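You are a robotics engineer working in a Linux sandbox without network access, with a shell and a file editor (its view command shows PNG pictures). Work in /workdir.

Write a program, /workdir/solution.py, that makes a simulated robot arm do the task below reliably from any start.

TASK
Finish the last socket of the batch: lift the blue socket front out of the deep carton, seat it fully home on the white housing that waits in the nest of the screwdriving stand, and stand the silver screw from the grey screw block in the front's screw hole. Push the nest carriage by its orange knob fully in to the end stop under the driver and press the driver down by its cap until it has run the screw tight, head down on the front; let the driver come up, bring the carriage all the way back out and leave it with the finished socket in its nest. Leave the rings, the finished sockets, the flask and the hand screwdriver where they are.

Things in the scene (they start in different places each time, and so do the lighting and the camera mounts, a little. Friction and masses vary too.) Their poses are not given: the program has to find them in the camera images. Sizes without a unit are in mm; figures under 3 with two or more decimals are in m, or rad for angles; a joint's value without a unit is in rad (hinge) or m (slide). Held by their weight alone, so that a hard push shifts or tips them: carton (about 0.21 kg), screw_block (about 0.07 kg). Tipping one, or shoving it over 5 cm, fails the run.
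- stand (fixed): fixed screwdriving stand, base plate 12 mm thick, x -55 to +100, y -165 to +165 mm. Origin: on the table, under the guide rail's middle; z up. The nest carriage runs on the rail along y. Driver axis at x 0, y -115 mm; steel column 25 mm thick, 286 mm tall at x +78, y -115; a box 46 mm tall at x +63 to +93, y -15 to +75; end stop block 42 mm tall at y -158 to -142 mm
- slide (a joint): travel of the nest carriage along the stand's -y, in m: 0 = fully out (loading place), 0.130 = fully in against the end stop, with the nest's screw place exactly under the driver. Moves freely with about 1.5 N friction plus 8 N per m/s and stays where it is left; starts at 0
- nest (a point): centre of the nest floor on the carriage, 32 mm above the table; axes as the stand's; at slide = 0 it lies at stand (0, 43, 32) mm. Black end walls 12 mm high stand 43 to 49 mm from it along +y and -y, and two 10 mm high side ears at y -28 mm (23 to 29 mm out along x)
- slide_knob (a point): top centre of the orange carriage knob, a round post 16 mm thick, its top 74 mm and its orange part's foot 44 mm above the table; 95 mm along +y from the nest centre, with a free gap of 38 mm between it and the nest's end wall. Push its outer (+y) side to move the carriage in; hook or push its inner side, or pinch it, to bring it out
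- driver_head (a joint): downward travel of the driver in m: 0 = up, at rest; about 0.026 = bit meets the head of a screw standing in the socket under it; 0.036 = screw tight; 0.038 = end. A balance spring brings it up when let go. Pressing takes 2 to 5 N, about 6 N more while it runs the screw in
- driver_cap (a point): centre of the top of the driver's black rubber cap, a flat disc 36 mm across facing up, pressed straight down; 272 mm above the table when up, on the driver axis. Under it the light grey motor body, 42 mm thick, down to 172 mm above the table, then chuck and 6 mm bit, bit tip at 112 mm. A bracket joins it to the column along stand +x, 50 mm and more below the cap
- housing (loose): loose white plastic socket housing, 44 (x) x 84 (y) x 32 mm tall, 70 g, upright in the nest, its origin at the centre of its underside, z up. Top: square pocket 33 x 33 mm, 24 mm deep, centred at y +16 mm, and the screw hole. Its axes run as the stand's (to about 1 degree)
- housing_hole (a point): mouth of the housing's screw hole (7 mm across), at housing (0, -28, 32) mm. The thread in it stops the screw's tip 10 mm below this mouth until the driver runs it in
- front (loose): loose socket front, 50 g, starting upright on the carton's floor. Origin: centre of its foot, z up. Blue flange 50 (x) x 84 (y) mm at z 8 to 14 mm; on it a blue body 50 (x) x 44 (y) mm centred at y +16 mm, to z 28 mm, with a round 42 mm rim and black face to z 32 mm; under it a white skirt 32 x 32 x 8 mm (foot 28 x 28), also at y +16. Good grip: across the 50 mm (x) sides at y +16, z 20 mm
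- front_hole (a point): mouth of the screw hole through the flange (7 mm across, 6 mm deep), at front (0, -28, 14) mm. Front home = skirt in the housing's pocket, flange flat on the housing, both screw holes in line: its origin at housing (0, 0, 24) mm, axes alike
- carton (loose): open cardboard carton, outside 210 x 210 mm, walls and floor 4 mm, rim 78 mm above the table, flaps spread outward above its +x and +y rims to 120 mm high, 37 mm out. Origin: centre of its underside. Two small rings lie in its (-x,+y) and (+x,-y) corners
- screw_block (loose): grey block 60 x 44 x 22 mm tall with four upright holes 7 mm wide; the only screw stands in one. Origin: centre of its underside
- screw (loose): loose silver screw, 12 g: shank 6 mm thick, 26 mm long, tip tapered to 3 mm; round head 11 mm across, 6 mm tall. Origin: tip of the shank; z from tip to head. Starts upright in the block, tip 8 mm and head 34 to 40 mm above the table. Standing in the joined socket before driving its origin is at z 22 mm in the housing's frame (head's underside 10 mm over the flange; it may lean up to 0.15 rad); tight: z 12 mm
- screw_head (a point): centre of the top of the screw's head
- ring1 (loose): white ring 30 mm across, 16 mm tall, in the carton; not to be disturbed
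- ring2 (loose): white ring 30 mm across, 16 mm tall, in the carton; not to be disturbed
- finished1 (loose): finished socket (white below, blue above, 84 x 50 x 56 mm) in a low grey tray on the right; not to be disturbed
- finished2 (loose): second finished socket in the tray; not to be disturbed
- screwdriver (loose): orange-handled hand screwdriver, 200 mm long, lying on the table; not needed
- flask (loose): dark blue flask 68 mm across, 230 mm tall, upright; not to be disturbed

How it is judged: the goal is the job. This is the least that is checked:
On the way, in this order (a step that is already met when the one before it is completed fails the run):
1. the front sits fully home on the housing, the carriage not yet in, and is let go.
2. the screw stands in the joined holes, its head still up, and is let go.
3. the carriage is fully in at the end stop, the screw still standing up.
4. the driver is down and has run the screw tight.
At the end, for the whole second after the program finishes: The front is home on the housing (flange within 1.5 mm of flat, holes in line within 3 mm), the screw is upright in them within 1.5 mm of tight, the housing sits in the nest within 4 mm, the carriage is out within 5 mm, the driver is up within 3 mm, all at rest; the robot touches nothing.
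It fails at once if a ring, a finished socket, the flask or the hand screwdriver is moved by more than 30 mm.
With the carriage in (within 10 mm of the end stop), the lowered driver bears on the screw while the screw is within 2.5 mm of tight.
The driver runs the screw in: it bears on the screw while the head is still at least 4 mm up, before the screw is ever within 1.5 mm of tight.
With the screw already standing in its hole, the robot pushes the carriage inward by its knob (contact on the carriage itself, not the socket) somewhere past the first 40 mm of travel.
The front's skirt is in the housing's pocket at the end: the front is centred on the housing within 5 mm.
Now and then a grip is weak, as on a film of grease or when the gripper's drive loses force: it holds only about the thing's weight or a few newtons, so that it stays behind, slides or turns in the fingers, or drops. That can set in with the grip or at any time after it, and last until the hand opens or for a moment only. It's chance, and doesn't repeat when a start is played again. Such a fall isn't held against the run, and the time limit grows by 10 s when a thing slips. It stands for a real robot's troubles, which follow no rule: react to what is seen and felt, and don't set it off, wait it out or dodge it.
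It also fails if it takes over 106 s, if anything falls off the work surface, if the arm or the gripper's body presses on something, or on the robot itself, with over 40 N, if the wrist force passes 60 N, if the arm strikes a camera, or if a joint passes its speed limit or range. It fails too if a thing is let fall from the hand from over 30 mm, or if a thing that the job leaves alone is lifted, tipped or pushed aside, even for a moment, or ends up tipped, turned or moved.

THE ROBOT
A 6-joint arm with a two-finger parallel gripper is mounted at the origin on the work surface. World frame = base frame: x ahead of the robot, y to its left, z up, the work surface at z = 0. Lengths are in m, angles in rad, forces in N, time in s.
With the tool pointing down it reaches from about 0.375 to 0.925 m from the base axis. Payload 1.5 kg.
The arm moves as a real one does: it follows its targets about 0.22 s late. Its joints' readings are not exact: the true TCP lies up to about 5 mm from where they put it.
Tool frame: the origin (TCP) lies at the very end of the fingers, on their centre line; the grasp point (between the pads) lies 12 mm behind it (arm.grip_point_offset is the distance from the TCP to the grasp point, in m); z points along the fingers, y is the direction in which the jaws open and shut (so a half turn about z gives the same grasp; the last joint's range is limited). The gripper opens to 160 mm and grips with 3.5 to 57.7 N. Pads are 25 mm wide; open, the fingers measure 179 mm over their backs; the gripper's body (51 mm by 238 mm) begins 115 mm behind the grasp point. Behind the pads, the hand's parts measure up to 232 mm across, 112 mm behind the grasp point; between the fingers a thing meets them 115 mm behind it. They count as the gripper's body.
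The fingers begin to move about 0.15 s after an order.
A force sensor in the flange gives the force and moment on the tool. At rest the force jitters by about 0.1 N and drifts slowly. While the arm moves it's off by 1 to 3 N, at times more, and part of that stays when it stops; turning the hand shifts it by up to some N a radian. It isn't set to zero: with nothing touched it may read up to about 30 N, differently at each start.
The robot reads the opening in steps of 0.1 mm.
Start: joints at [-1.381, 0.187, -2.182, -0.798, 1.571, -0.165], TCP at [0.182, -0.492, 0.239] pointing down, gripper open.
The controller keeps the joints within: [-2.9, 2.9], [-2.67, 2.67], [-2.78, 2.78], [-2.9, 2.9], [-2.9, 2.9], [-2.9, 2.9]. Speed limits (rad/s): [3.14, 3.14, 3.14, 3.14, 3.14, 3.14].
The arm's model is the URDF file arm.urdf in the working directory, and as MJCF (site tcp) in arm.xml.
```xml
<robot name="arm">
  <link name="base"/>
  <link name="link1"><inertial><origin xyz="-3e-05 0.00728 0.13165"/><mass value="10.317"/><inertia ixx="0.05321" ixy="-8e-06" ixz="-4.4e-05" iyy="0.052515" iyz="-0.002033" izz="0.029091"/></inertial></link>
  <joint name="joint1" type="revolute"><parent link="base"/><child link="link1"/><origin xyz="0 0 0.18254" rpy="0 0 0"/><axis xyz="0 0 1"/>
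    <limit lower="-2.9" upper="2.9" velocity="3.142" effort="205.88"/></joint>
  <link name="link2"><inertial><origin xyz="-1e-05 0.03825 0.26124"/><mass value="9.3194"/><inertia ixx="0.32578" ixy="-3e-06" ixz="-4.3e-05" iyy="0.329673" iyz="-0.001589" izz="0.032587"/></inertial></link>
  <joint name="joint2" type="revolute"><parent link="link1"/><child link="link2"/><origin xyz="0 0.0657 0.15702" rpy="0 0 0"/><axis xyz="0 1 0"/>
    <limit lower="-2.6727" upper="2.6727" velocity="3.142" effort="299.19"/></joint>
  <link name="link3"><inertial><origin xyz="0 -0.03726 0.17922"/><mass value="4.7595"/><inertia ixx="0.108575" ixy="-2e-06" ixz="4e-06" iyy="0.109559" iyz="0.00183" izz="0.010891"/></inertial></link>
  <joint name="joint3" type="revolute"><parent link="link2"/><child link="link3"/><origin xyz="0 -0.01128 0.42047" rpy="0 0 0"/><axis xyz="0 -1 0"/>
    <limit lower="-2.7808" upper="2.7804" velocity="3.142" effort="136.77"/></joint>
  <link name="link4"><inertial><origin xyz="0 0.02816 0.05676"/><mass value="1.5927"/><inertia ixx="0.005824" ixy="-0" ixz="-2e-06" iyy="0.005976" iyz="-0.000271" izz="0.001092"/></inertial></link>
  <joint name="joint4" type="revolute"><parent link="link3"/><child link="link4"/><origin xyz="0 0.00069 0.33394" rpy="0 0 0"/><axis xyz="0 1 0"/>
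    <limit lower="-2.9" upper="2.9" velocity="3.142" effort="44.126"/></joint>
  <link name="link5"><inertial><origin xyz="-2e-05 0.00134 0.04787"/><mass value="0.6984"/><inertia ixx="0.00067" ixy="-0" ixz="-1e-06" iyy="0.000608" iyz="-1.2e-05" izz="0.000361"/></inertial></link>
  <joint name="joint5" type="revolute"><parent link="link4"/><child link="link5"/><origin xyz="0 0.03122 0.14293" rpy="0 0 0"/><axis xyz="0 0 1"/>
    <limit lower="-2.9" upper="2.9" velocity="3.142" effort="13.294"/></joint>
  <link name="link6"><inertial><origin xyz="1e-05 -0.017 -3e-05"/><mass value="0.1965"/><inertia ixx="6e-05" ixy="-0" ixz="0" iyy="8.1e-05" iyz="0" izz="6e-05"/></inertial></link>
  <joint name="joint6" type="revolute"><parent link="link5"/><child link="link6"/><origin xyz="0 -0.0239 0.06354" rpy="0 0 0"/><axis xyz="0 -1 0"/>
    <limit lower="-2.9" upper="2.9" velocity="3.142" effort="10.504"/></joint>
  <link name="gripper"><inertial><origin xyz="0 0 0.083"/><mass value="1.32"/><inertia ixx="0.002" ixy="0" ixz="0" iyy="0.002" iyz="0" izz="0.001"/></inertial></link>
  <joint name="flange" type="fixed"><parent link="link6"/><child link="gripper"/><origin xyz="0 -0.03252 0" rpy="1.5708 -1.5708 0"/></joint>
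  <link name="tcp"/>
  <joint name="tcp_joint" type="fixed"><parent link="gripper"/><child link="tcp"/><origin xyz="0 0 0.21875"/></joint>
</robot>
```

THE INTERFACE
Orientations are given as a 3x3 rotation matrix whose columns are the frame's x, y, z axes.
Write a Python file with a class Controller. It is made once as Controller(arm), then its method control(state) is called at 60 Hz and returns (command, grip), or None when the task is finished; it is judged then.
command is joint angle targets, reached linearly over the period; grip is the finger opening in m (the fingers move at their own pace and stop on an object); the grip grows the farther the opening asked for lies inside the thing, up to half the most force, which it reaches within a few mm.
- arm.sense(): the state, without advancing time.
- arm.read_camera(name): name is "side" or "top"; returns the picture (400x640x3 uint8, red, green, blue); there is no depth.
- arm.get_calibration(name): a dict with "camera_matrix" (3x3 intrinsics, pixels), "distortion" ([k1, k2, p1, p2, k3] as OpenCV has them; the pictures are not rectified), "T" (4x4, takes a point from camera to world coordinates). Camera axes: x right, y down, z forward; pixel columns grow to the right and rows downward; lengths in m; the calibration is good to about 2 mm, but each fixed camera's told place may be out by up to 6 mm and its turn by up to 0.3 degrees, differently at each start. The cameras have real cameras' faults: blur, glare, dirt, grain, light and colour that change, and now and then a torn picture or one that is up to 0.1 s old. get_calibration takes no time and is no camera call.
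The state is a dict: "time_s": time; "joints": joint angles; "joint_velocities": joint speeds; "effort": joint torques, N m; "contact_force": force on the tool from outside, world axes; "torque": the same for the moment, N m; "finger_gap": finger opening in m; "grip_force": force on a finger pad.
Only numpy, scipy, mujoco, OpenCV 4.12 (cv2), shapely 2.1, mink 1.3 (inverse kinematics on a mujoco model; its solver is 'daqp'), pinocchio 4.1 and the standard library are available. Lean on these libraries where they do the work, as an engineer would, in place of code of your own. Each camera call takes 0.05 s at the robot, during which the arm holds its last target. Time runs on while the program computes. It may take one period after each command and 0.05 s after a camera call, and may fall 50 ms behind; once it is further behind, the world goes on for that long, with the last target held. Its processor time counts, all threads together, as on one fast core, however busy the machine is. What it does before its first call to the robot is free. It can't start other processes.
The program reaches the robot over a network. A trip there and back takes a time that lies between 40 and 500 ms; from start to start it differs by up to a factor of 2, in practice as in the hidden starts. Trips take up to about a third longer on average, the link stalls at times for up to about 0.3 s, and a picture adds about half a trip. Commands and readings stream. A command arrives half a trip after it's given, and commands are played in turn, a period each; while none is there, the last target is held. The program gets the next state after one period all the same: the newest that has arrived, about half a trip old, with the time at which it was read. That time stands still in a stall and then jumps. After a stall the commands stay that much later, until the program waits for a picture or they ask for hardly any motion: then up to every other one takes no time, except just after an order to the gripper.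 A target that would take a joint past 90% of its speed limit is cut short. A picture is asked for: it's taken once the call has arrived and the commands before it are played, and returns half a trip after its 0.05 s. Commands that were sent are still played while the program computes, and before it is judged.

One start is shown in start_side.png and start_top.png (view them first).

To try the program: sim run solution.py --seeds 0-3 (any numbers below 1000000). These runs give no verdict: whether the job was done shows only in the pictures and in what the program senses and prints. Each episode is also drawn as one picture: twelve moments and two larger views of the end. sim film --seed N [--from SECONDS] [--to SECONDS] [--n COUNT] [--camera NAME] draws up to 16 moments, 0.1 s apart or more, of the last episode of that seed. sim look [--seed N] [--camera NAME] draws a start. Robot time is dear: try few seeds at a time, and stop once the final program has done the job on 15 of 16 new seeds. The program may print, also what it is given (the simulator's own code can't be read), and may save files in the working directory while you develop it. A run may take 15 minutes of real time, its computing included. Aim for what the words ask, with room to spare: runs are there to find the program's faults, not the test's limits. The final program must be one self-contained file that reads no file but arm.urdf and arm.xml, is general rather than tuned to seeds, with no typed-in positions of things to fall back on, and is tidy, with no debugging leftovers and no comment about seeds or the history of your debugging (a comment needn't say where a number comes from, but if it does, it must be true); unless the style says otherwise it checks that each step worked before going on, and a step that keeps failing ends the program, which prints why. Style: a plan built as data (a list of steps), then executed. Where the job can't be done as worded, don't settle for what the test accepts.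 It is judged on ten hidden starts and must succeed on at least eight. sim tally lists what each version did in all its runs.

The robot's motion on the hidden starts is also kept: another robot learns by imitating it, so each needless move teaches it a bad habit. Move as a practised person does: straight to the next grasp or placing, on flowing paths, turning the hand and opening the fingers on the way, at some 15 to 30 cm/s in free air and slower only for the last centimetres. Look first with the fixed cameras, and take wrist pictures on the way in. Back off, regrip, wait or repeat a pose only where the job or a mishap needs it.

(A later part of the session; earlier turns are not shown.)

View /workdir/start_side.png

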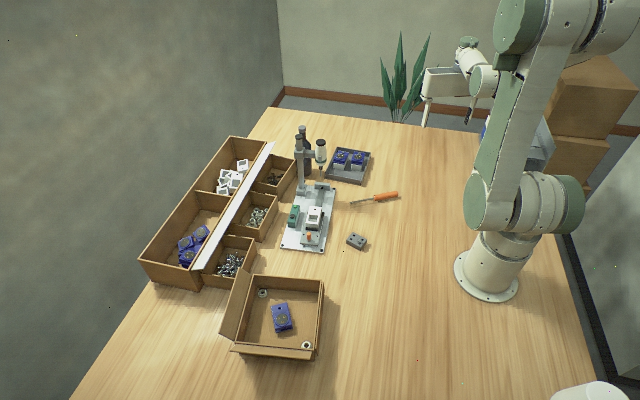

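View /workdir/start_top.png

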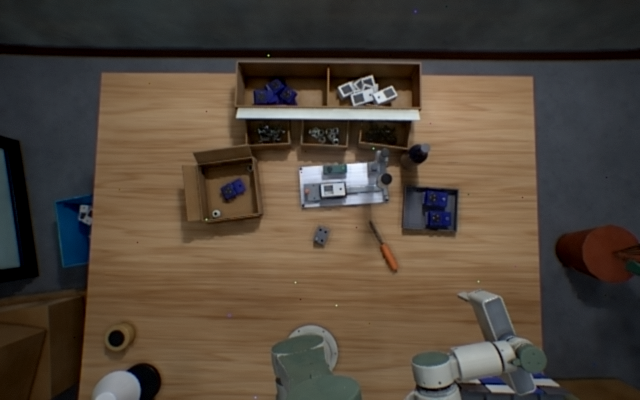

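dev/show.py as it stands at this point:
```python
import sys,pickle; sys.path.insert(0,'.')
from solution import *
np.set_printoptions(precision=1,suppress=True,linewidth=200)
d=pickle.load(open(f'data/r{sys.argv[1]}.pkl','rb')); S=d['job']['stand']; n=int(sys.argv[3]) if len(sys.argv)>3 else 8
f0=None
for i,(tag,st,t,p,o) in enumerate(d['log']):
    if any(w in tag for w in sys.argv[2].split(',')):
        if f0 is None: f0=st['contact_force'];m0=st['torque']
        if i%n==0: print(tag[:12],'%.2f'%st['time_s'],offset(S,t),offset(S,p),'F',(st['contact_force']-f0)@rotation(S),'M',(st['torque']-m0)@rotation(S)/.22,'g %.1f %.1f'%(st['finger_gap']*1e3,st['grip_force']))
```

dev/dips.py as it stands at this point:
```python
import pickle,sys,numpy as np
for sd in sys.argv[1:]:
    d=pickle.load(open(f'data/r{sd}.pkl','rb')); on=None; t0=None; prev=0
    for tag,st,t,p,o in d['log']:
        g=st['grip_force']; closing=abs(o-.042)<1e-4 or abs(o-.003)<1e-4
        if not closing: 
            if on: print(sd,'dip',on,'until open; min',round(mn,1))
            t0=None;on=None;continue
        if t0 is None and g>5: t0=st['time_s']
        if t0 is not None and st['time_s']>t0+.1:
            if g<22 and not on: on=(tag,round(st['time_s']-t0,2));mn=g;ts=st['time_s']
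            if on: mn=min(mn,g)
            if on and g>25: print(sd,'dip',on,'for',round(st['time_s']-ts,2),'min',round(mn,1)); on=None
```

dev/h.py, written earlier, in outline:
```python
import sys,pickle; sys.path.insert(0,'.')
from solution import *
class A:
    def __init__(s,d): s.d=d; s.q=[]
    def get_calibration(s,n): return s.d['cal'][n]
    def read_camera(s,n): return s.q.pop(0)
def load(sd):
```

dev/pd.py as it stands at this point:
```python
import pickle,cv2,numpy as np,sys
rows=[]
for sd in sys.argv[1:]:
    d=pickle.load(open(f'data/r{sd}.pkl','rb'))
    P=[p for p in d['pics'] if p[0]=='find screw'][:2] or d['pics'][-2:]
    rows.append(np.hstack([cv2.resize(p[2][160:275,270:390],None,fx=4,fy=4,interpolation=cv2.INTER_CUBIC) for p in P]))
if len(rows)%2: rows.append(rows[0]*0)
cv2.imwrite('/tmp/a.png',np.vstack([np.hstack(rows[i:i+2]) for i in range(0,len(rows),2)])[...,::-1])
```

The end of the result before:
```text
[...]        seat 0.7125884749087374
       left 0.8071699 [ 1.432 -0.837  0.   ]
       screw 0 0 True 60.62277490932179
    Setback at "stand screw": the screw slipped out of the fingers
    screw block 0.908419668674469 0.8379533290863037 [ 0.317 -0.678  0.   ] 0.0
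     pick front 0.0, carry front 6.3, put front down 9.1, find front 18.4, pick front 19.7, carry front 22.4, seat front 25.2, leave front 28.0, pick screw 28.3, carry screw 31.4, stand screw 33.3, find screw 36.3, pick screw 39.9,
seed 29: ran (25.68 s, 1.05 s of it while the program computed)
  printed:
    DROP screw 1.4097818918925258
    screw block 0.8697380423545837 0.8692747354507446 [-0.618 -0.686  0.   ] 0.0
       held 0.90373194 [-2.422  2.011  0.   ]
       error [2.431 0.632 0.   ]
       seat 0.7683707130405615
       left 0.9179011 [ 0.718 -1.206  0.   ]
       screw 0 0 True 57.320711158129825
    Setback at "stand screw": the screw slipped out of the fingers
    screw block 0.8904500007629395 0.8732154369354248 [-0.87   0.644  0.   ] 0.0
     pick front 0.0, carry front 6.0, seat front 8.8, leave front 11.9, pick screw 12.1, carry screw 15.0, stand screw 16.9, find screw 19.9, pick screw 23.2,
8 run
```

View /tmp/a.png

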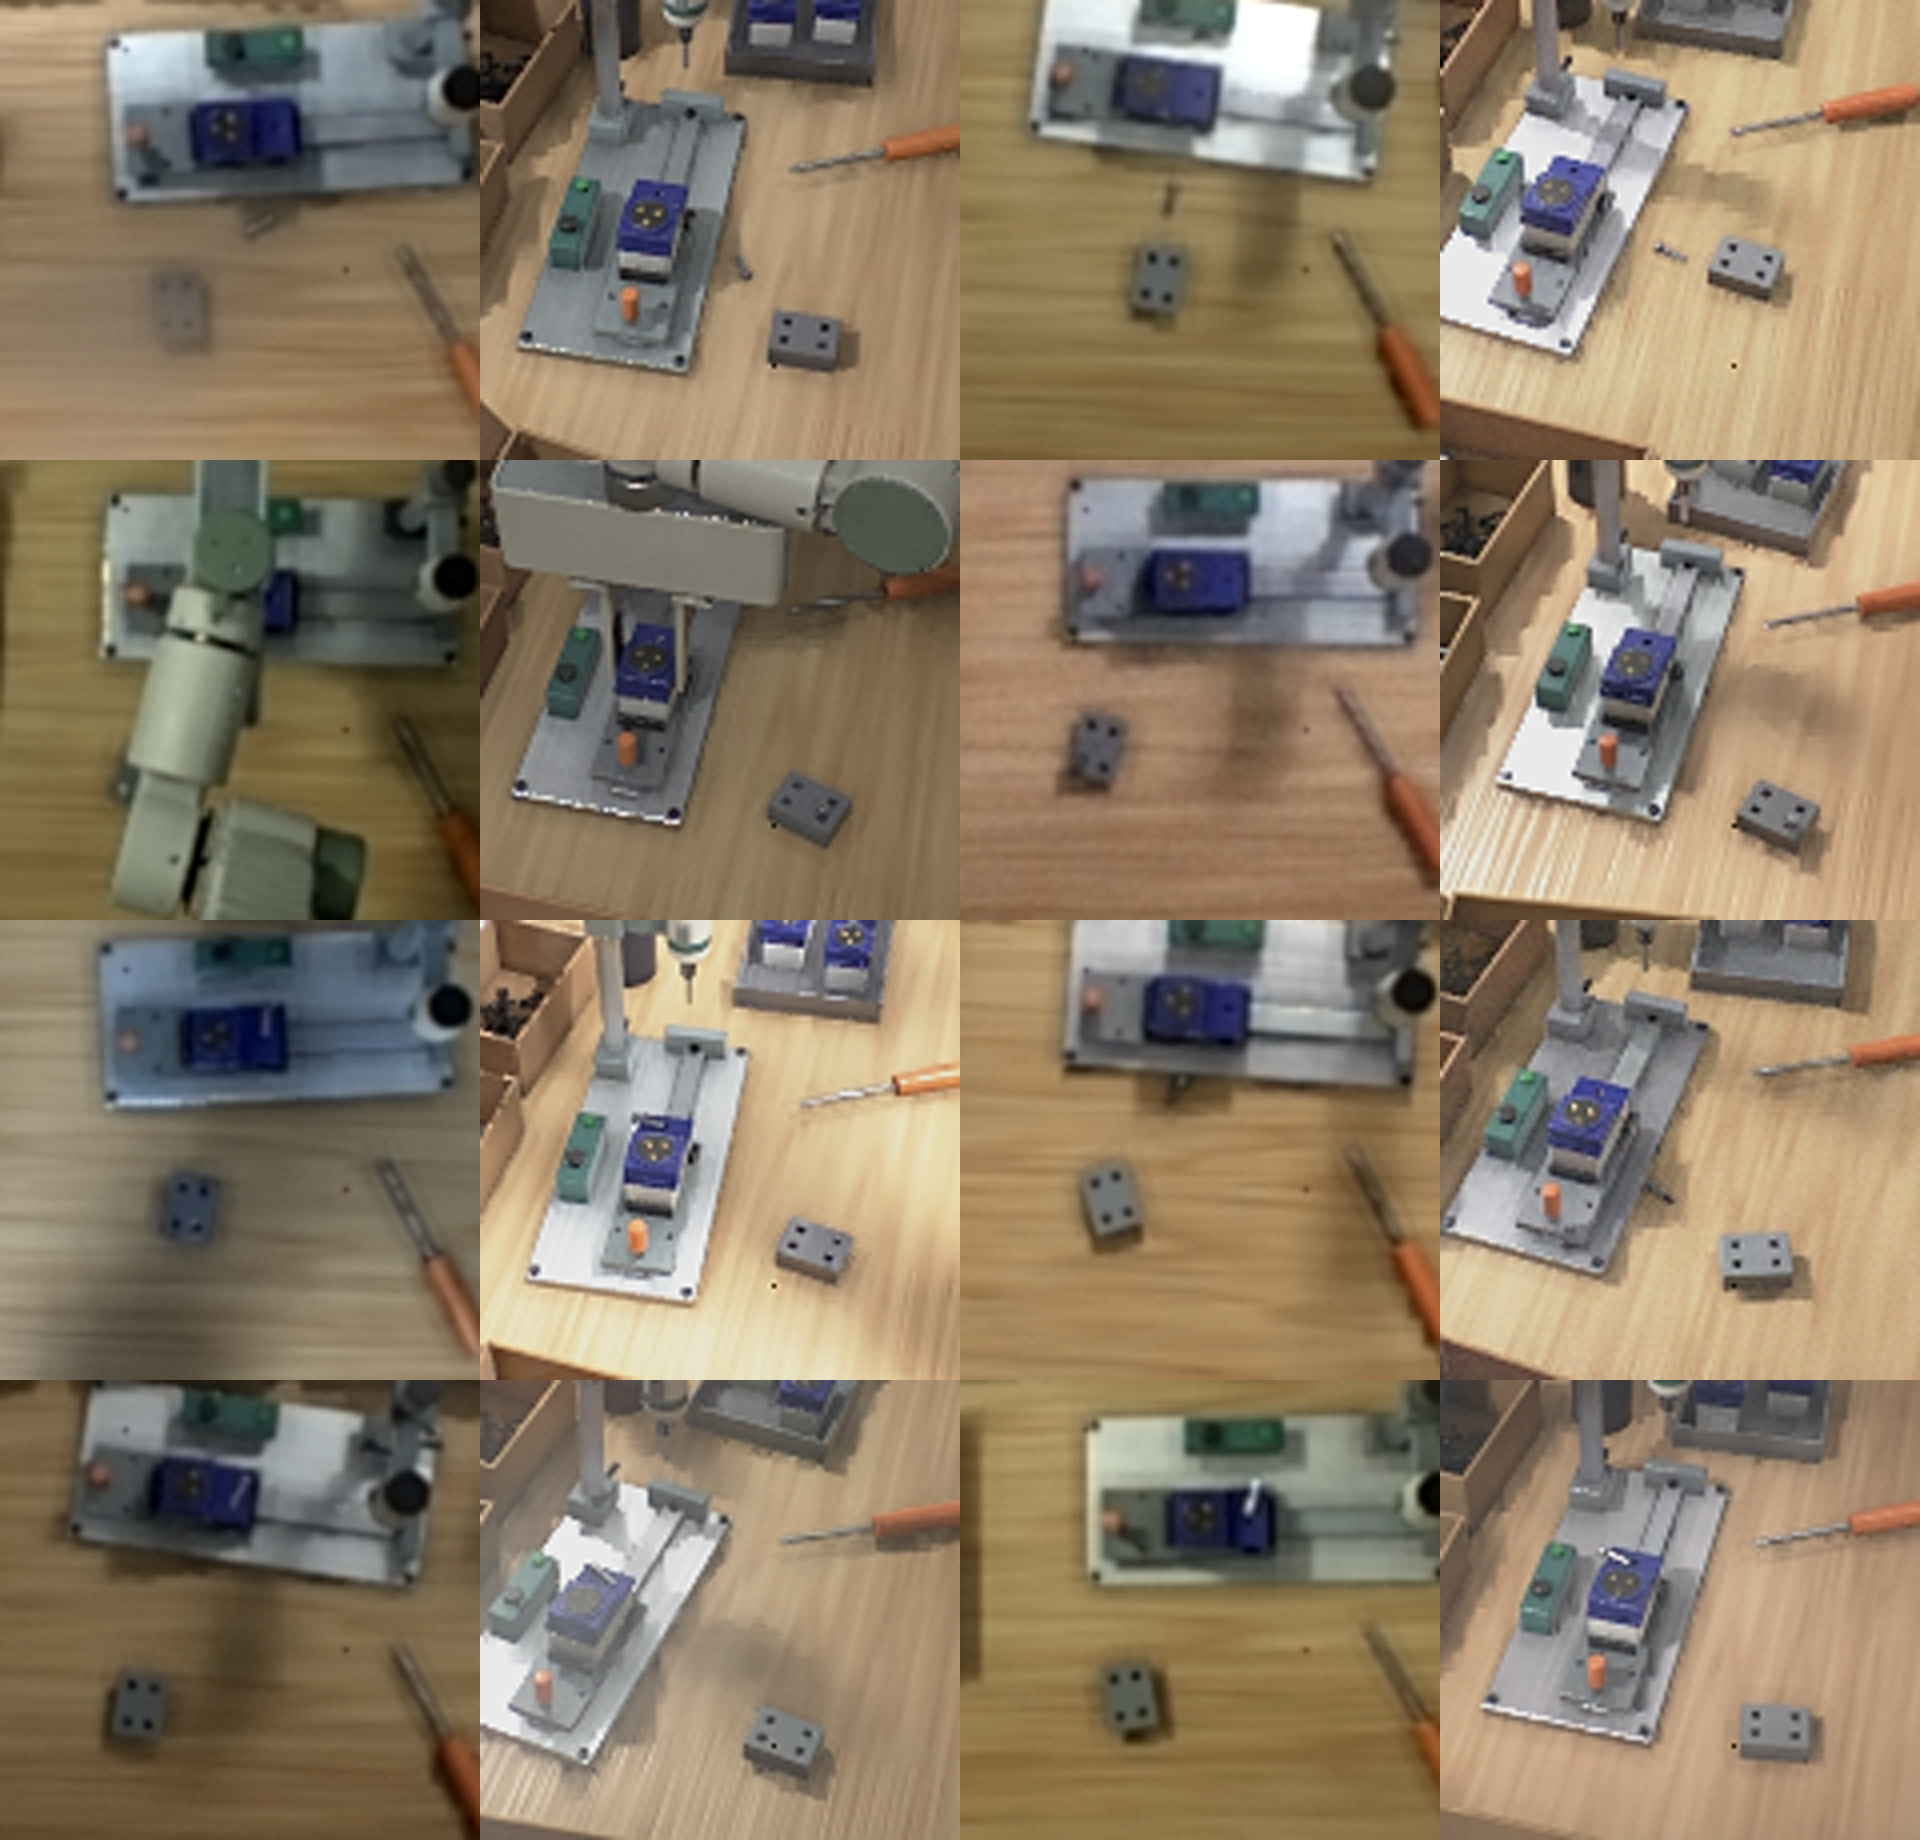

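```bash
cd /workdir; python dev/show.py 24 seat 8 | head -48; echo; python dev/show.py 23 'carry front,seat' 10 | head -150 | sed -n '4,75p'; python dev/dips.py 22 23 24 25 26 27 28 29; cat > dev/h8.py <<'E'
from h import *
rows=[]
for sd in sys.argv[1:]:
    d,a,e=load(sd); R=e.sight('stand',STAND,[0],.01); row=[]
    for c,p in zip(e.cameras,R):
        f=e.fit(HOUSING,c,[p,p]).refine(SLIDE); print(sd,c.name,offset(p,f.poses[0]),np.degrees(p[3])); row+=[rgb(f,f.seen),rgb(f,f.draw(f.poses))]
    for tag,n,p,st,_ in [p for p in d['pics'][2:] if p[1]=='side'][:4]:
        u=np.int32(e.side.project(place(R[1],(0,40,70))))
        row.append(cv2.resize(p[u[1]-22:u[1]+23,u[0]-19:u[0]+19,::-1],(230,270),interpolation=cv2.INTER_CUBIC))
    rows.append(np.hstack(row))
cv2.imwrite('/tmp/a.png',np.vstack(rows))
E
python dev/h8.py 23 24 28
```

View /tmp/a.png

```text
seat front 9.82 [-0.3 52.4 85.4] [-1.1 53.4 87. ] F [-0.6 -0.1  0.3] M [ 0.1 -0.   0. ] g 49.9 28.8
seat front 9.96 [ 1.5 50.6 80.6] [-1.1 53.3 87. ] F [-0.2 -0.1 -0.1] M [-0. -0.  0.] g 49.9 28.9
seat front 10.07 [ 1.5 50.5 79.9] [-1.  53.2 86.6] F [-0.1 -0.4  0.4] M [ 0.1 -0.   0. ] g 49.9 28.9
seat front 10.22 [ 1.5 50.5 78.9] [ 0.2 51.6 83.3] F [-0.6 -0.6  1. ] M [ 0.  -0.1  0.1] g 49.9 28.8
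seat front 10.35 [ 1.5 50.5 77.8] [ 0.6 50.8 80.4] F [-0.6 -0.1  0.1] M [ 0.  -0.   0.1] g 49.9 28.9
seat front 10.49 [ 1.5 50.5 76.7] [ 1.3 50.6 79.6] F [-0.3 -0.5  0.6] M [ 0.1 -0.   0. ] g 49.9 28.8
seat front 10.62 [ 1.5 50.5 75.7] [ 1.5 50.6 78.7] F [-0.8 -0.4  0.4] M [ 0. -0. -0.] g 49.9 28.8
seat front 10.76 [ 1.5 50.5 74.6] [ 1.5 50.6 77.6] F [-0.3 -0.5  0.6] M [ 0. -0. -0.] g 49.9 28.8
seat front 10.89 [ 1.5 50.5 73.5] [ 1.7 50.7 76.7] F [0.4 0.1 1. ] M [ 0.5 -0.1 -0. ] g 49.9 28.9
seat front 11.02 [ 1.5 50.5 72.5] [ 1.7 50.7 75.6] F [0.1 0.5 1.1] M [ 0.5 -0.  -0.1] g 49.9 28.9
seat front 11.15 [ 1.5 50.5 71.4] [ 2.  51.1 74.8] F [-0.5  1.6  3.7] M [ 1.9  1.  -0.1] g 49.9 28.8
seat front 11.28 [ 1.5 50.5 70.3] [ 1.6 51.  73.4] F [-0.9  0.5  0.3] M [ 1.5 -0.1 -0. ] g 49.9 28.9
seat front 11.43 [ 1.5 50.5 69.3] [ 1.7 50.9 72.2] F [-0.5  0.9  0.7] M [ 1.8  0.3 -0. ] g 49.9 28.9
seat front 11.55 [ 1.5 50.5 68.2] [ 1.9 50.4 71.5] F [-1.1  0.4  2.8] M [ 1.3  1.1 -0.1] g 49.9 28.9
seat front 11.68 [ 1.5 50.5 71.2] [ 2.5 49.9 71.2] F [-2.   1.5  6.1] M [ 0.7  1.8 -0.2] g 49.9 28.8
seat front 11.82 [ 1.5 50.5 71.2] [ 2.9 49.2 70.7] F [-2.9  0.8  9.7] M [-0.4  4.  -0.4] g 49.9 28.8
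seat front 11.96 [ 1.5 50.5 71.2] [ 2.9 49.2 70. ] F [-1.9  0.6  8.2] M [-0.7  2.1 -0.2] g 49.9 28.8
seat front 12.09 [ 1.5 50.5 71.2] [ 2.2 49.3 70.4] F [ 0.3 -0.9  1.8] M [-1.  -0.7  0. ] g 49.9 28.8
seat front 12.62 [ 1.5 50.5 71.2] [ 1.2 50.4 70.8] F [ 0.6 -0.9  0.3] M [-0.3 -0.4 -0.1] g 49.9 28.8
seat front 12.75 [ 1.6 50.1 74. ] [ 1.2 50.4 70.9] F [ 0.3 -1.   0.2] M [-0.2 -0.3 -0.1] g 49.9 28.9
seat front 12.89 [ 2.5 47.2 74.2] [ 1.1 50.4 70.9] F [ 0.5 -0.7 -0.2] M [-0.1 -0.3 -0. ] g 49.9 28.8
seat front 13.03 [ 2.5 47.1 73.6] [ 0.8 50.5 71.7] F [ 0.4 -0.5 -1. ] M [-0.1 -0.2 -0.1] g 49.9 28.9
seat front 13.16 [ 2.5 47.1 72.6] [ 1.5 49.7 73.6] F [-0.2 -0.4 -0.3] M [ 0.1 -0.   0. ] g 49.9 28.9
seat front 13.28 [ 2.5 47.1 71.5] [ 2.1 48.9 73.8] F [-0.6  1.   0.4] M [ 1.8  0.7 -0.1] g 49.9 28.8
seat front 13.43 [ 2.5 47.1 70.4] [ 2.3 48.2 73.5] F [-0.2  1.5  0.5] M [ 1.8  0.6 -0. ] g 49.9 28.9
seat front 13.56 [ 2.5 47.1 69.4] [ 2.3 47.7 72.2] F [-1.3  1.  -0.3] M [1.6 0.7 0. ] g 49.9 28.8
seat front 13.68 [ 2.5 47.1 68.3] [ 2.3 47.4 71.2] F [-1.1  1.   0.1] M [ 1.7  0.8 -0. ] g 49.9 28.9
seat front 13.82 [ 2.5 47.1 67.2] [ 2.9 46.9 70.6] F [-1.   0.6  3.8] M [ 1.4  1.1 -0.1] g 49.9 28.9
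seat front 14.34 [ 2.5 47.1 71.2] [ 3.3 45.1 68.9] F [-10.3   1.6  16.8] M [ 0.1 12.  -1.1] g 49.9 28.8
seat front 14.47 [ 2.1 49.9 73.8] [ 3.3 45.1 68.9] F [-10.5   1.6  16.9] M [ 0.1 12.2 -1.2] g 49.9 28.8
seat front 14.61 [ 1.7 52.8 73.4] [ 3.1 45.4 69.3] F [ 0.3 -0.9  1.2] M [-1.1 -0.3 -0.1] g 49.9 28.8
seat front 14.74 [ 1.7 52.9 72.6] [ 2.5 46.5 71.5] F [-0.4 -0.7 -1.1] M [-0.2  0.1 -0.1] g 49.9 28.9
seat front 14.86 [ 1.7 52.9 71.5] [ 2.9 48.5 73.6] F [-0.1 -2.5 -0.1] M [-2.5 -0.  -0.1] g 49.9 28.9
seat front 15.01 [ 1.7 52.9 70.5] [ 2.1 51.4 73.3] F [ 0.4 -1.1  0.1] M [-1.6 -0.4 -0. ] g 49.9 28.9
seat front 15.14 [ 1.7 52.9 69.4] [ 1.9 52.1 72.8] F [ 0.8 -2.4  0.4] M [-1.8 -0.1 -0.1] g 49.9 28.8
seat front 15.26 [ 1.7 52.9 68.3] [ 1.8 52.5 71.7] F [ 1.  -2.   0.7] M [-1.7 -0.3 -0. ] g 49.9 28.8
seat front 15.41 [ 1.7 52.9 67.3] [ 1.8 52.7 70.3] F [ 0.5 -2.1  0.2] M [-1.7 -0.4  0.1] g 49.9 28.9
seat front 15.54 [ 1.7 52.9 66.2] [ 1.9 52.8 69.4] F [-0.9 -1.2  3.6] M [-1.5  0.9 -0.1] g 49.9 28.9
seat front 15.68 [ 1.7 52.9 65.3] [ 2.7 52.8 69.1] F [-1.6 -0.5  7. ] M [-1.5  1.4 -0.3] g 49.9 28.8
seat front 15.81 [ 1.7 52.9 69.1] [ 3.  52.7 68.8] F [-9.3  1.  18.6] M [ 0.1 10.4 -0.6] g 49.9 28.8
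seat front 15.93 [ 1.7 52.9 69.1] [ 3.1 52.3 68.8] F [-13.3   0.7  25.4] M [ 0.1 15.5 -0.7] g 49.9 28.9
seat front 16.07 [ 1.7 52.9 69.1] [ 2.9 52.3 68.9] F [-0.  -2.5  5.2] M [-3.  -0.4  0. ] g 49.9 28.9
seat front 16.58 [ 1.7 52.9 69.2] [ 1.9 52.9 69.1] F [ 1.1 -2.6  3.2] M [-2.7 -1.6  0.1] g 49.9 28.9
seat front 16.71 [ 1.8 52.4 72.2] [ 1.9 53.  69.1] F [ 1.4 -2.5  2.9] M [-2.7 -1.6  0.2] g 49.9 28.8
seat front 16.84 [ 2.  50.8 72.1] [ 1.8 53.  69.1] F [ 1.2 -2.6  2.8] M [-2.6 -1.7  0.2] g 49.9 28.8
seat front 16.98 [ 2.  50.8 71.3] [ 0.7 53.4 69.5] F [ 0.2 -3.1 -1.2] M [-1.9 -0.7  0. ] g 49.9 28.9
seat front 17.12 [ 2.  50.8 70.2] [ 0.7 53.3 70.7] F [ 0.3 -0.2 -0.2] M [-0.  -0.1 -0.1] g 49.9 28.8
seat front 17.25 [ 2.  50.8 69.2] [ 0.6 52.5 70.8] F [-0.1 -0.2 -0.8] M [ 0.2  0.  -0. ] g 49.9 28.9

carry front 7.06 [-79.7 369.3  95.3] [-82.2 376.3  13.1] F [ 0.5  0.5 -3.6] M [-0.1 -0.2 -0. ] g 49.9 28.8
carry front 7.32 [-73.6 345.1 107.3] [-80.5 377.2  47.7] F [ 0.  -0.6 -1.3] M [ 0.1 -0.   0. ] g 49.9 28.9
carry front 7.49 [-63.  302.7 108. ] [-81.4 376.8  59.6] F [ 1.4  1.7 -3.9] M [ 0.2 -0.4 -0. ] g 50.0 7.5
carry front 7.66 [-51.7 257.4 108. ] [-82.3 373.8  78.5] F [ 1.4  2.3 -3. ] M [ 0.4 -0.1  0. ] g 49.8 28.8
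carry front 7.81 [-40.4 212.1 108. ] [-77.3 362.4  99. ] F [-0.3  2.5 -1.9] M [0.5 0.1 0. ] g 49.8 28.9
carry front 7.99 [-29.  166.9 108. ] [-69.5 326.5 105.8] F [ 0.5  1.9 -2.1] M [ 0.2 -0.1  0. ] g 49.8 28.8
carry front 8.14 [-17.7 121.6 108. ] [-60.1 287.9 106.5] F [ 1.1  1.6 -2.6] M [ 0.  -0.2  0.1] g 49.8 28.8
carry front 8.31 [ -7.3  80.2 108. ] [-48.9 243.2 106.8] F [-1.   2.4 -1.7] M [ 0.  -0.2  0.1] g 49.8 28.8
carry front 8.49 [ -1.7  57.7 105.6] [-36.6 193.6 106.9] F [ 0.6  1.  -2.8] M [ 0.1 -0.1  0.1] g 49.8 28.8
carry front 8.66 [-0.6 53.1 91.5] [-25.4 148.5 106.9] F [ 1.7  1.5 -2.2] M [ 0.  -0.4  0.1] g 49.8 28.8
carry front 8.82 [-0.6 53.1 87. ] [-14.9 106.4 107.7] F [-0.9 -0.1 -2.9] M [-0.2 -0.3  0.2] g 49.8 28.8
carry front 8.99 [-0.6 53.1 87. ] [ -6.1  70.8 107.4] F [ 1.7 -0.2 -1.6] M [-0.5 -0.3  0.1] g 49.8 28.9
carry front 9.16 [-0.6 53.1 87. ] [-1.9 56.8 99.3] F [ 0.2  0.4 -1.6] M [-0.3 -0.4  0.1] g 49.8 28.8
carry front 9.32 [-0.6 53.1 87. ] [-2.4 54.7 88. ] F [-0.1 -0.2 -2.5] M [-0.  -0.2  0. ] g 49.8 28.9
carry front 9.49 [-0.6 53.1 87. ] [-1.1 54.1 87.2] F [-0.6  0.3 -2.1] M [ 0.  -0.2  0. ] g 49.8 28.9
seat front 10.06 [ 0.1 52.  86.7] [-0.6 53.2 87.1] F [-0.5  0.8 -2.2] M [ 0.  -0.2  0. ] g 49.8 28.8
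seat front 10.23 [ 4.3 44.8 84.2] [-0.6 53.1 87. ] F [-0.2  0.6 -1.9] M [ 0.  -0.2  0. ] g 49.8 28.8
seat front 10.42 [ 4.8 44.  82.3] [-0.1 52.6 86.9] F [-0.2  1.4 -2.1] M [ 0.2 -0.1  0.1] g 49.8 28.9
seat front 10.59 [ 4.8 44.  81. ] [ 3.5 47.2 85.5] F [-0.2  0.9 -1.5] M [-0.1 -0.3  0.1] g 49.8 28.8
seat front 10.75 [ 4.8 44.  79.6] [ 5.4 44.6 83.7] F [-1.8  1.3  3.7] M [0.8 0.7 0.2] g 49.8 28.9
seat front 10.93 [ 4.8 44.  78.5] [ 7.  44.2 83.7] F [-2.1  0.8  8.3] M [1.3 1.8 0.2] g 49.8 28.9
seat front 11.08 [ 4.8 44.  78.3] [ 8.2 44.  83.7] F [-2.8  0.4 12.2] M [1.2 2.9 0.2] g 49.8 28.9
seat front 11.25 [ 4.8 44.  78.3] [ 9.4 43.8 83.6] F [-4.   0.7 17. ] M [1.4 3.7 0.2] g 49.8 28.9
seat front 11.43 [ 4.8 44.  78.3] [ 9.8 43.8 83.6] F [-4.8  1.  18.1] M [1.4 4.3 0.2] g 49.8 28.9
seat front 11.56 [ 4.8 44.  78.3] [ 9.9 43.8 83.6] F [-4.8  0.1 18.8] M [1.4 4.7 0.2] g 49.8 28.9
seat front 11.74 [ 4.8 44.  78.3] [ 9.9 43.8 83.6] F [-4.7  0.4 18.6] M [1.4 4.7 0.3] g 49.8 28.9
seat front 11.93 [ 4.8 44.  78.3] [ 9.9 43.8 83.6] F [-4.7  0.9 18.8] M [1.3 4.8 0.2] g 49.8 28.9
seat front 12.09 [ 4.8 44.  78.3] [ 9.9 43.8 83.6] F [-5.2  0.7 18.7] M [1.4 4.7 0.2] g 49.8 28.9
seat front 12.25 [ 4.8 44.  78.3] [ 9.9 43.8 83.6] F [-5.   0.6 18.9] M [1.4 4.7 0.2] g 49.8 28.9
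seat front 12.41 [ 4.8 44.  78.3] [ 9.9 43.8 83.6] F [-5.1  0.3 18.6] M [1.3 4.8 0.3] g 49.8 28.9
seat front 12.59 [ 4.8 44.  78.3] [ 9.9 43.8 83.6] F [-4.9  0.4 18.8] M [1.4 4.8 0.3] g 49.8 28.9
seat front 12.74 [ 4.8 44.  78.3] [ 9.9 43.8 83.6] F [-5.   0.4 18.7] M [1.4 4.7 0.2] g 49.8 28.9
seat front 12.78 [ 4.8 44.  78.3] [ 9.9 43.8 83.6] F [-4.9  0.4 18.7] M [1.4 4.8 0.3] g 49.8 28.9
seat front 13.09 [ 4.8 44.  78.3] [ 9.9 43.8 83.6] F [-5.2  0.3 18.4] M [1.4 4.8 0.3] g 49.8 28.9
seat front 13.25 [ 4.8 44.  78.3] [ 9.9 43.8 83.6] F [-5.   0.4 18.6] M [1.4 4.7 0.3] g 49.8 28.9
seat front 13.43 [ 4.8 44.  78.3] [ 9.9 43.8 83.6] F [-4.8  0.3 18.6] M [1.4 4.8 0.2] g 49.8 28.9
seat front 13.59 [ 4.8 44.  78.3] [ 9.9 43.8 83.6] F [-4.9  0.3 18.6] M [1.4 4.8 0.3] g 49.8 28.9
seat front 13.75 [ 4.8 44.  78.3] [ 9.9 43.8 83.6] F [-4.9  0.4 18.5] M [1.4 4.8 0.3] g 49.8 28.9
seat front 13.93 [ 4.8 44.  78.3] [ 9.9 43.8 83.6] F [-4.8  0.9 18.6] M [1.4 4.8 0.2] g 49.8 28.9
seat front 14.09 [ 4.8 44.  78.3] [ 9.9 43.8 83.6] F [-5.2  0.3 18.8] M [1.4 4.8 0.2] g 49.8 28.9
seat front 14.76 [ 4.1 44.6 81.6] [ 9.9 43.8 83.6] F [-5.2  0.7 18.5] M [1.4 4.7 0.2] g 49.8 28.9
seat front 14.93 [-2.  51.1 81.6] [ 9.9 43.8 83.6] F [-4.7  0.3 18.9] M [1.3 4.7 0.2] g 49.8 28.9
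seat front 15.09 [-4.8 54.  81.3] [ 8.9 43.9 83.8] F [1.6 0.8 5.5] M [ 0.9 -2.6 -0.2] g 49.8 28.9
seat front 15.25 [-4.8 54.  80.1] [ 3.8 46.6 83.6] F [ 2.1 -0.8  1.6] M [-0.6 -1.2 -0. ] g 49.8 28.9
seat front 15.43 [-4.8 54.  78.8] [-1.3 51.  82.7] F [ 0.5 -0.5  5.3] M [-1.3 -1.6  0. ] g 49.8 28.9
seat front 15.59 [-4.8 54.  77.5] [-1.7 51.6 82.6] F [ 0.8 -1.   4.5] M [-1.7 -1.1 -0. ] g 49.8 28.9
seat front 15.75 [-4.8 54.  77.3] [-1.4 51.8 82.5] F [-3.1 -0.5 11.4] M [-1.3  3.5 -0.2] g 49.8 28.9
seat front 15.93 [-4.8 54.  77.3] [-0.4 52.1 82.3] F [-4.7 -0.4 15.5] M [-0.7  4.7 -0.2] g 49.8 28.9
seat front 16.08 [-4.8 54.  77.3] [ 0.1 52.1 82.3] F [-4.3  0.2 16.8] M [-0.6  5.2 -0.2] g 49.8 28.9
seat front 16.24 [-4.8 54.  77.3] [ 0.2 52.1 82.3] F [-4.3  0.4 17.1] M [-0.6  5.2 -0.2] g 49.8 28.9
seat front 16.42 [-4.8 54.  77.3] [ 0.2 52.1 82.3] F [-4.8  0.1 17.3] M [-0.6  5.4 -0.2] g 49.8 28.9
seat front 16.59 [-4.8 54.  77.3] [ 0.2 52.1 82.3] F [-4.1  0.1 17.2] M [-0.6  5.4 -0.2] g 49.8 28.9
seat front 16.74 [-4.8 54.  77.3] [ 0.2 52.1 82.3] F [-4.4 -0.2 17.5] M [-0.7  5.4 -0.2] g 49.8 28.9
seat front 16.92 [-4.8 54.  77.3] [ 0.2 52.1 82.3] F [-4.5  0.3 17.4] M [-0.6  5.4 -0.2] g 49.8 28.9
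seat front 17.09 [-4.8 54.  77.3] [ 0.2 52.1 82.3] F [-4.5  0.2 17.2] M [-0.6  5.4 -0.2] g 49.8 28.9
seat front 17.23 [-4.8 54.  77.3] [ 0.2 52.1 82.3] F [-4.6  0.1 17.1] M [-0.6  5.3 -0.2] g 49.8 28.9
seat front 17.41 [-4.8 54.  77.3] [ 0.2 52.1 82.3] F [-4.5 -0.1 17.1] M [-0.6  5.4 -0.2] g 49.8 28.9
seat front 17.57 [-4.8 54.  77.3] [ 0.2 52.1 82.3] F [-4.5  0.2 17.3] M [-0.7  5.4 -0.2] g 49.8 28.9
seat front 17.73 [-4.8 54.  77.3] [ 0.2 52.1 82.3] F [-4.4  0.2 17.3] M [-0.6  5.4 -0.2] g 49.8 28.9
seat front 17.92 [-4.8 54.  77.3] [ 0.2 52.1 82.3] F [-4.4  0.1 17.3] M [-0.7  5.4 -0.2] g 49.8 28.9
seat front 18.09 [-4.8 54.  77.3] [ 0.2 52.1 82.3] F [-4.4  0.2 17.3] M [-0.6  5.4 -0.2] g 49.8 28.9
seat front 18.25 [-4.8 54.  77.3] [ 0.2 52.1 82.3] F [-4.4  0.1 17.3] M [-0.6  5.4 -0.2] g 49.8 28.9
seat front 18.43 [-4.8 54.  77.3] [ 0.2 52.1 82.3] F [-4.3  0.2 17.2] M [-0.6  5.4 -0.2] g 49.8 28.9
seat front 18.57 [-4.8 54.  77.3] [ 0.2 52.1 82.3] F [-4.6 -0.  16.9] M [-0.6  5.4 -0.2] g 49.8 28.9
seat front 18.75 [-4.8 54.  77.3] [ 0.2 52.1 82.3] F [-4.3  0.6 17.3] M [-0.7  5.4 -0.2] g 49.8 28.9
seat front 19.46 [-4.7 53.7 80.1] [ 0.2 52.1 82.3] F [-4.2  0.1 16.9] M [-0.7  5.4 -0.2] g 49.8 28.9
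seat front 19.62 [-4.4 51.6 80.3] [ 0.2 52.1 82.3] F [-4.2  0.2 17.3] M [-0.6  5.4 -0.2] g 49.8 28.9
seat front 19.79 [-4.4 51.6 79.1] [-0.2 52.1 82.5] F [ 2.6 -0.3  6.5] M [-0.8 -2.8  0. ] g 49.8 28.9
seat front 19.95 [-4.4 51.6 77.8] [-1.  52.2 82.5] F [1.8 1.1 5.6] M [ 0.6 -2.2  0. ] g 49.8 28.9
seat front 20.12 [-4.4 51.6 76.5] [-1.  52.2 82.5] F [0.9 1.7 7.8] M [ 1.1 -0.8 -0.1] g 49.8 28.9
seat front 20.28 [-4.4 51.6 76.3] [-0.5 52.2 82.3] F [-4.   1.8 14.9] M [ 1.1  4.3 -0.1] g 49.8 28.9
seat front 20.46 [-4.4 51.6 76.3] [ 0.5 51.9 82.2] F [-4.9  1.7 20. ] M [ 1.   5.5 -0.2] g 49.8 28.9
22 dip ('carry screw', 1.46) until open; min 0.0
23 dip ('carry front', 0.88) for 0.18 min 6.4
23 dip ('carry screw', 1.08) until open; min 0.0
24 dip ('carry front', 1.73) for 0.09 min 4.5
24 dip ('carry front', 0.17) until open; min 0.0
25 dip ('carry screw', 0.71) until open; min 0.0
26 dip ('carry screw', 1.55) until open; min 0.0
27 dip ('carry screw', 1.21) until open; min 0.0
28 dip ('stand screw', 1.95) until open; min 0.0
29 dip ('carry screw', 1.72) until open; min 0.0
stand 0.7505600452423096 0.7670857906341553 [-4.   4.9  0. ] 0.0
23 top [-0.8  0.3  0. ] -6.936471727721513
23 side [ 0.7 -0.2  0. ] -6.527743099570245
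stand 0.8320050835609436 0.7611523270606995 [  7.6 -12.3   0. ] 0.0
24 top [ 0.8 -0.2  0. ] 0.37780182494231934
24 side [ 0.6 -0.8  0. ] 0.25314015167636755
stand 0.789714515209198 0.6873357892036438 [ 2.9 -0.6  0. ] 0.0
28 top [ 0.8 -0.1  0. ] -7.779037167757192
28 side [-0.5 -0.8  0. ] -7.859169614687339
Traceback (most recent call last):
  File "/workdir/dev/show.py", line 9, in <module>
    if i%n==0: print(tag[:12],'%.2f'%st['time_s'],offset(S,t),offset(S,p),'F',(st['contact_force']-f0)@rotation(S),'M',(st['torque']-m0)@rotation(S)/.22,'g %.1f %.1f'%(st['finger_gap']*1e3,st['grip_force']))
               ~~~~~^^^^^^^^^^^^^^^^^^^^^^^^^^^^^^^^^^^^^^^^^^^^^^^^^^^^^^^^^^^^^^^^^^^^^^^^^^^^^^^^^^^^^^^^^^^^^^^^^^^^^^^^^^^^^^^^^^^^^^^^^^^^^^^^^^^^^^^^^^^^^^^^^^^^^^^^^^^^^^^^^^^^^^^^^^^^^^^^^^^^^^^^^^^
BrokenPipeError: [Errno 32] Broken pipe
Exception ignored on flushing sys.stdout:
BrokenPipeError: [Errno 32] Broken pipe
```

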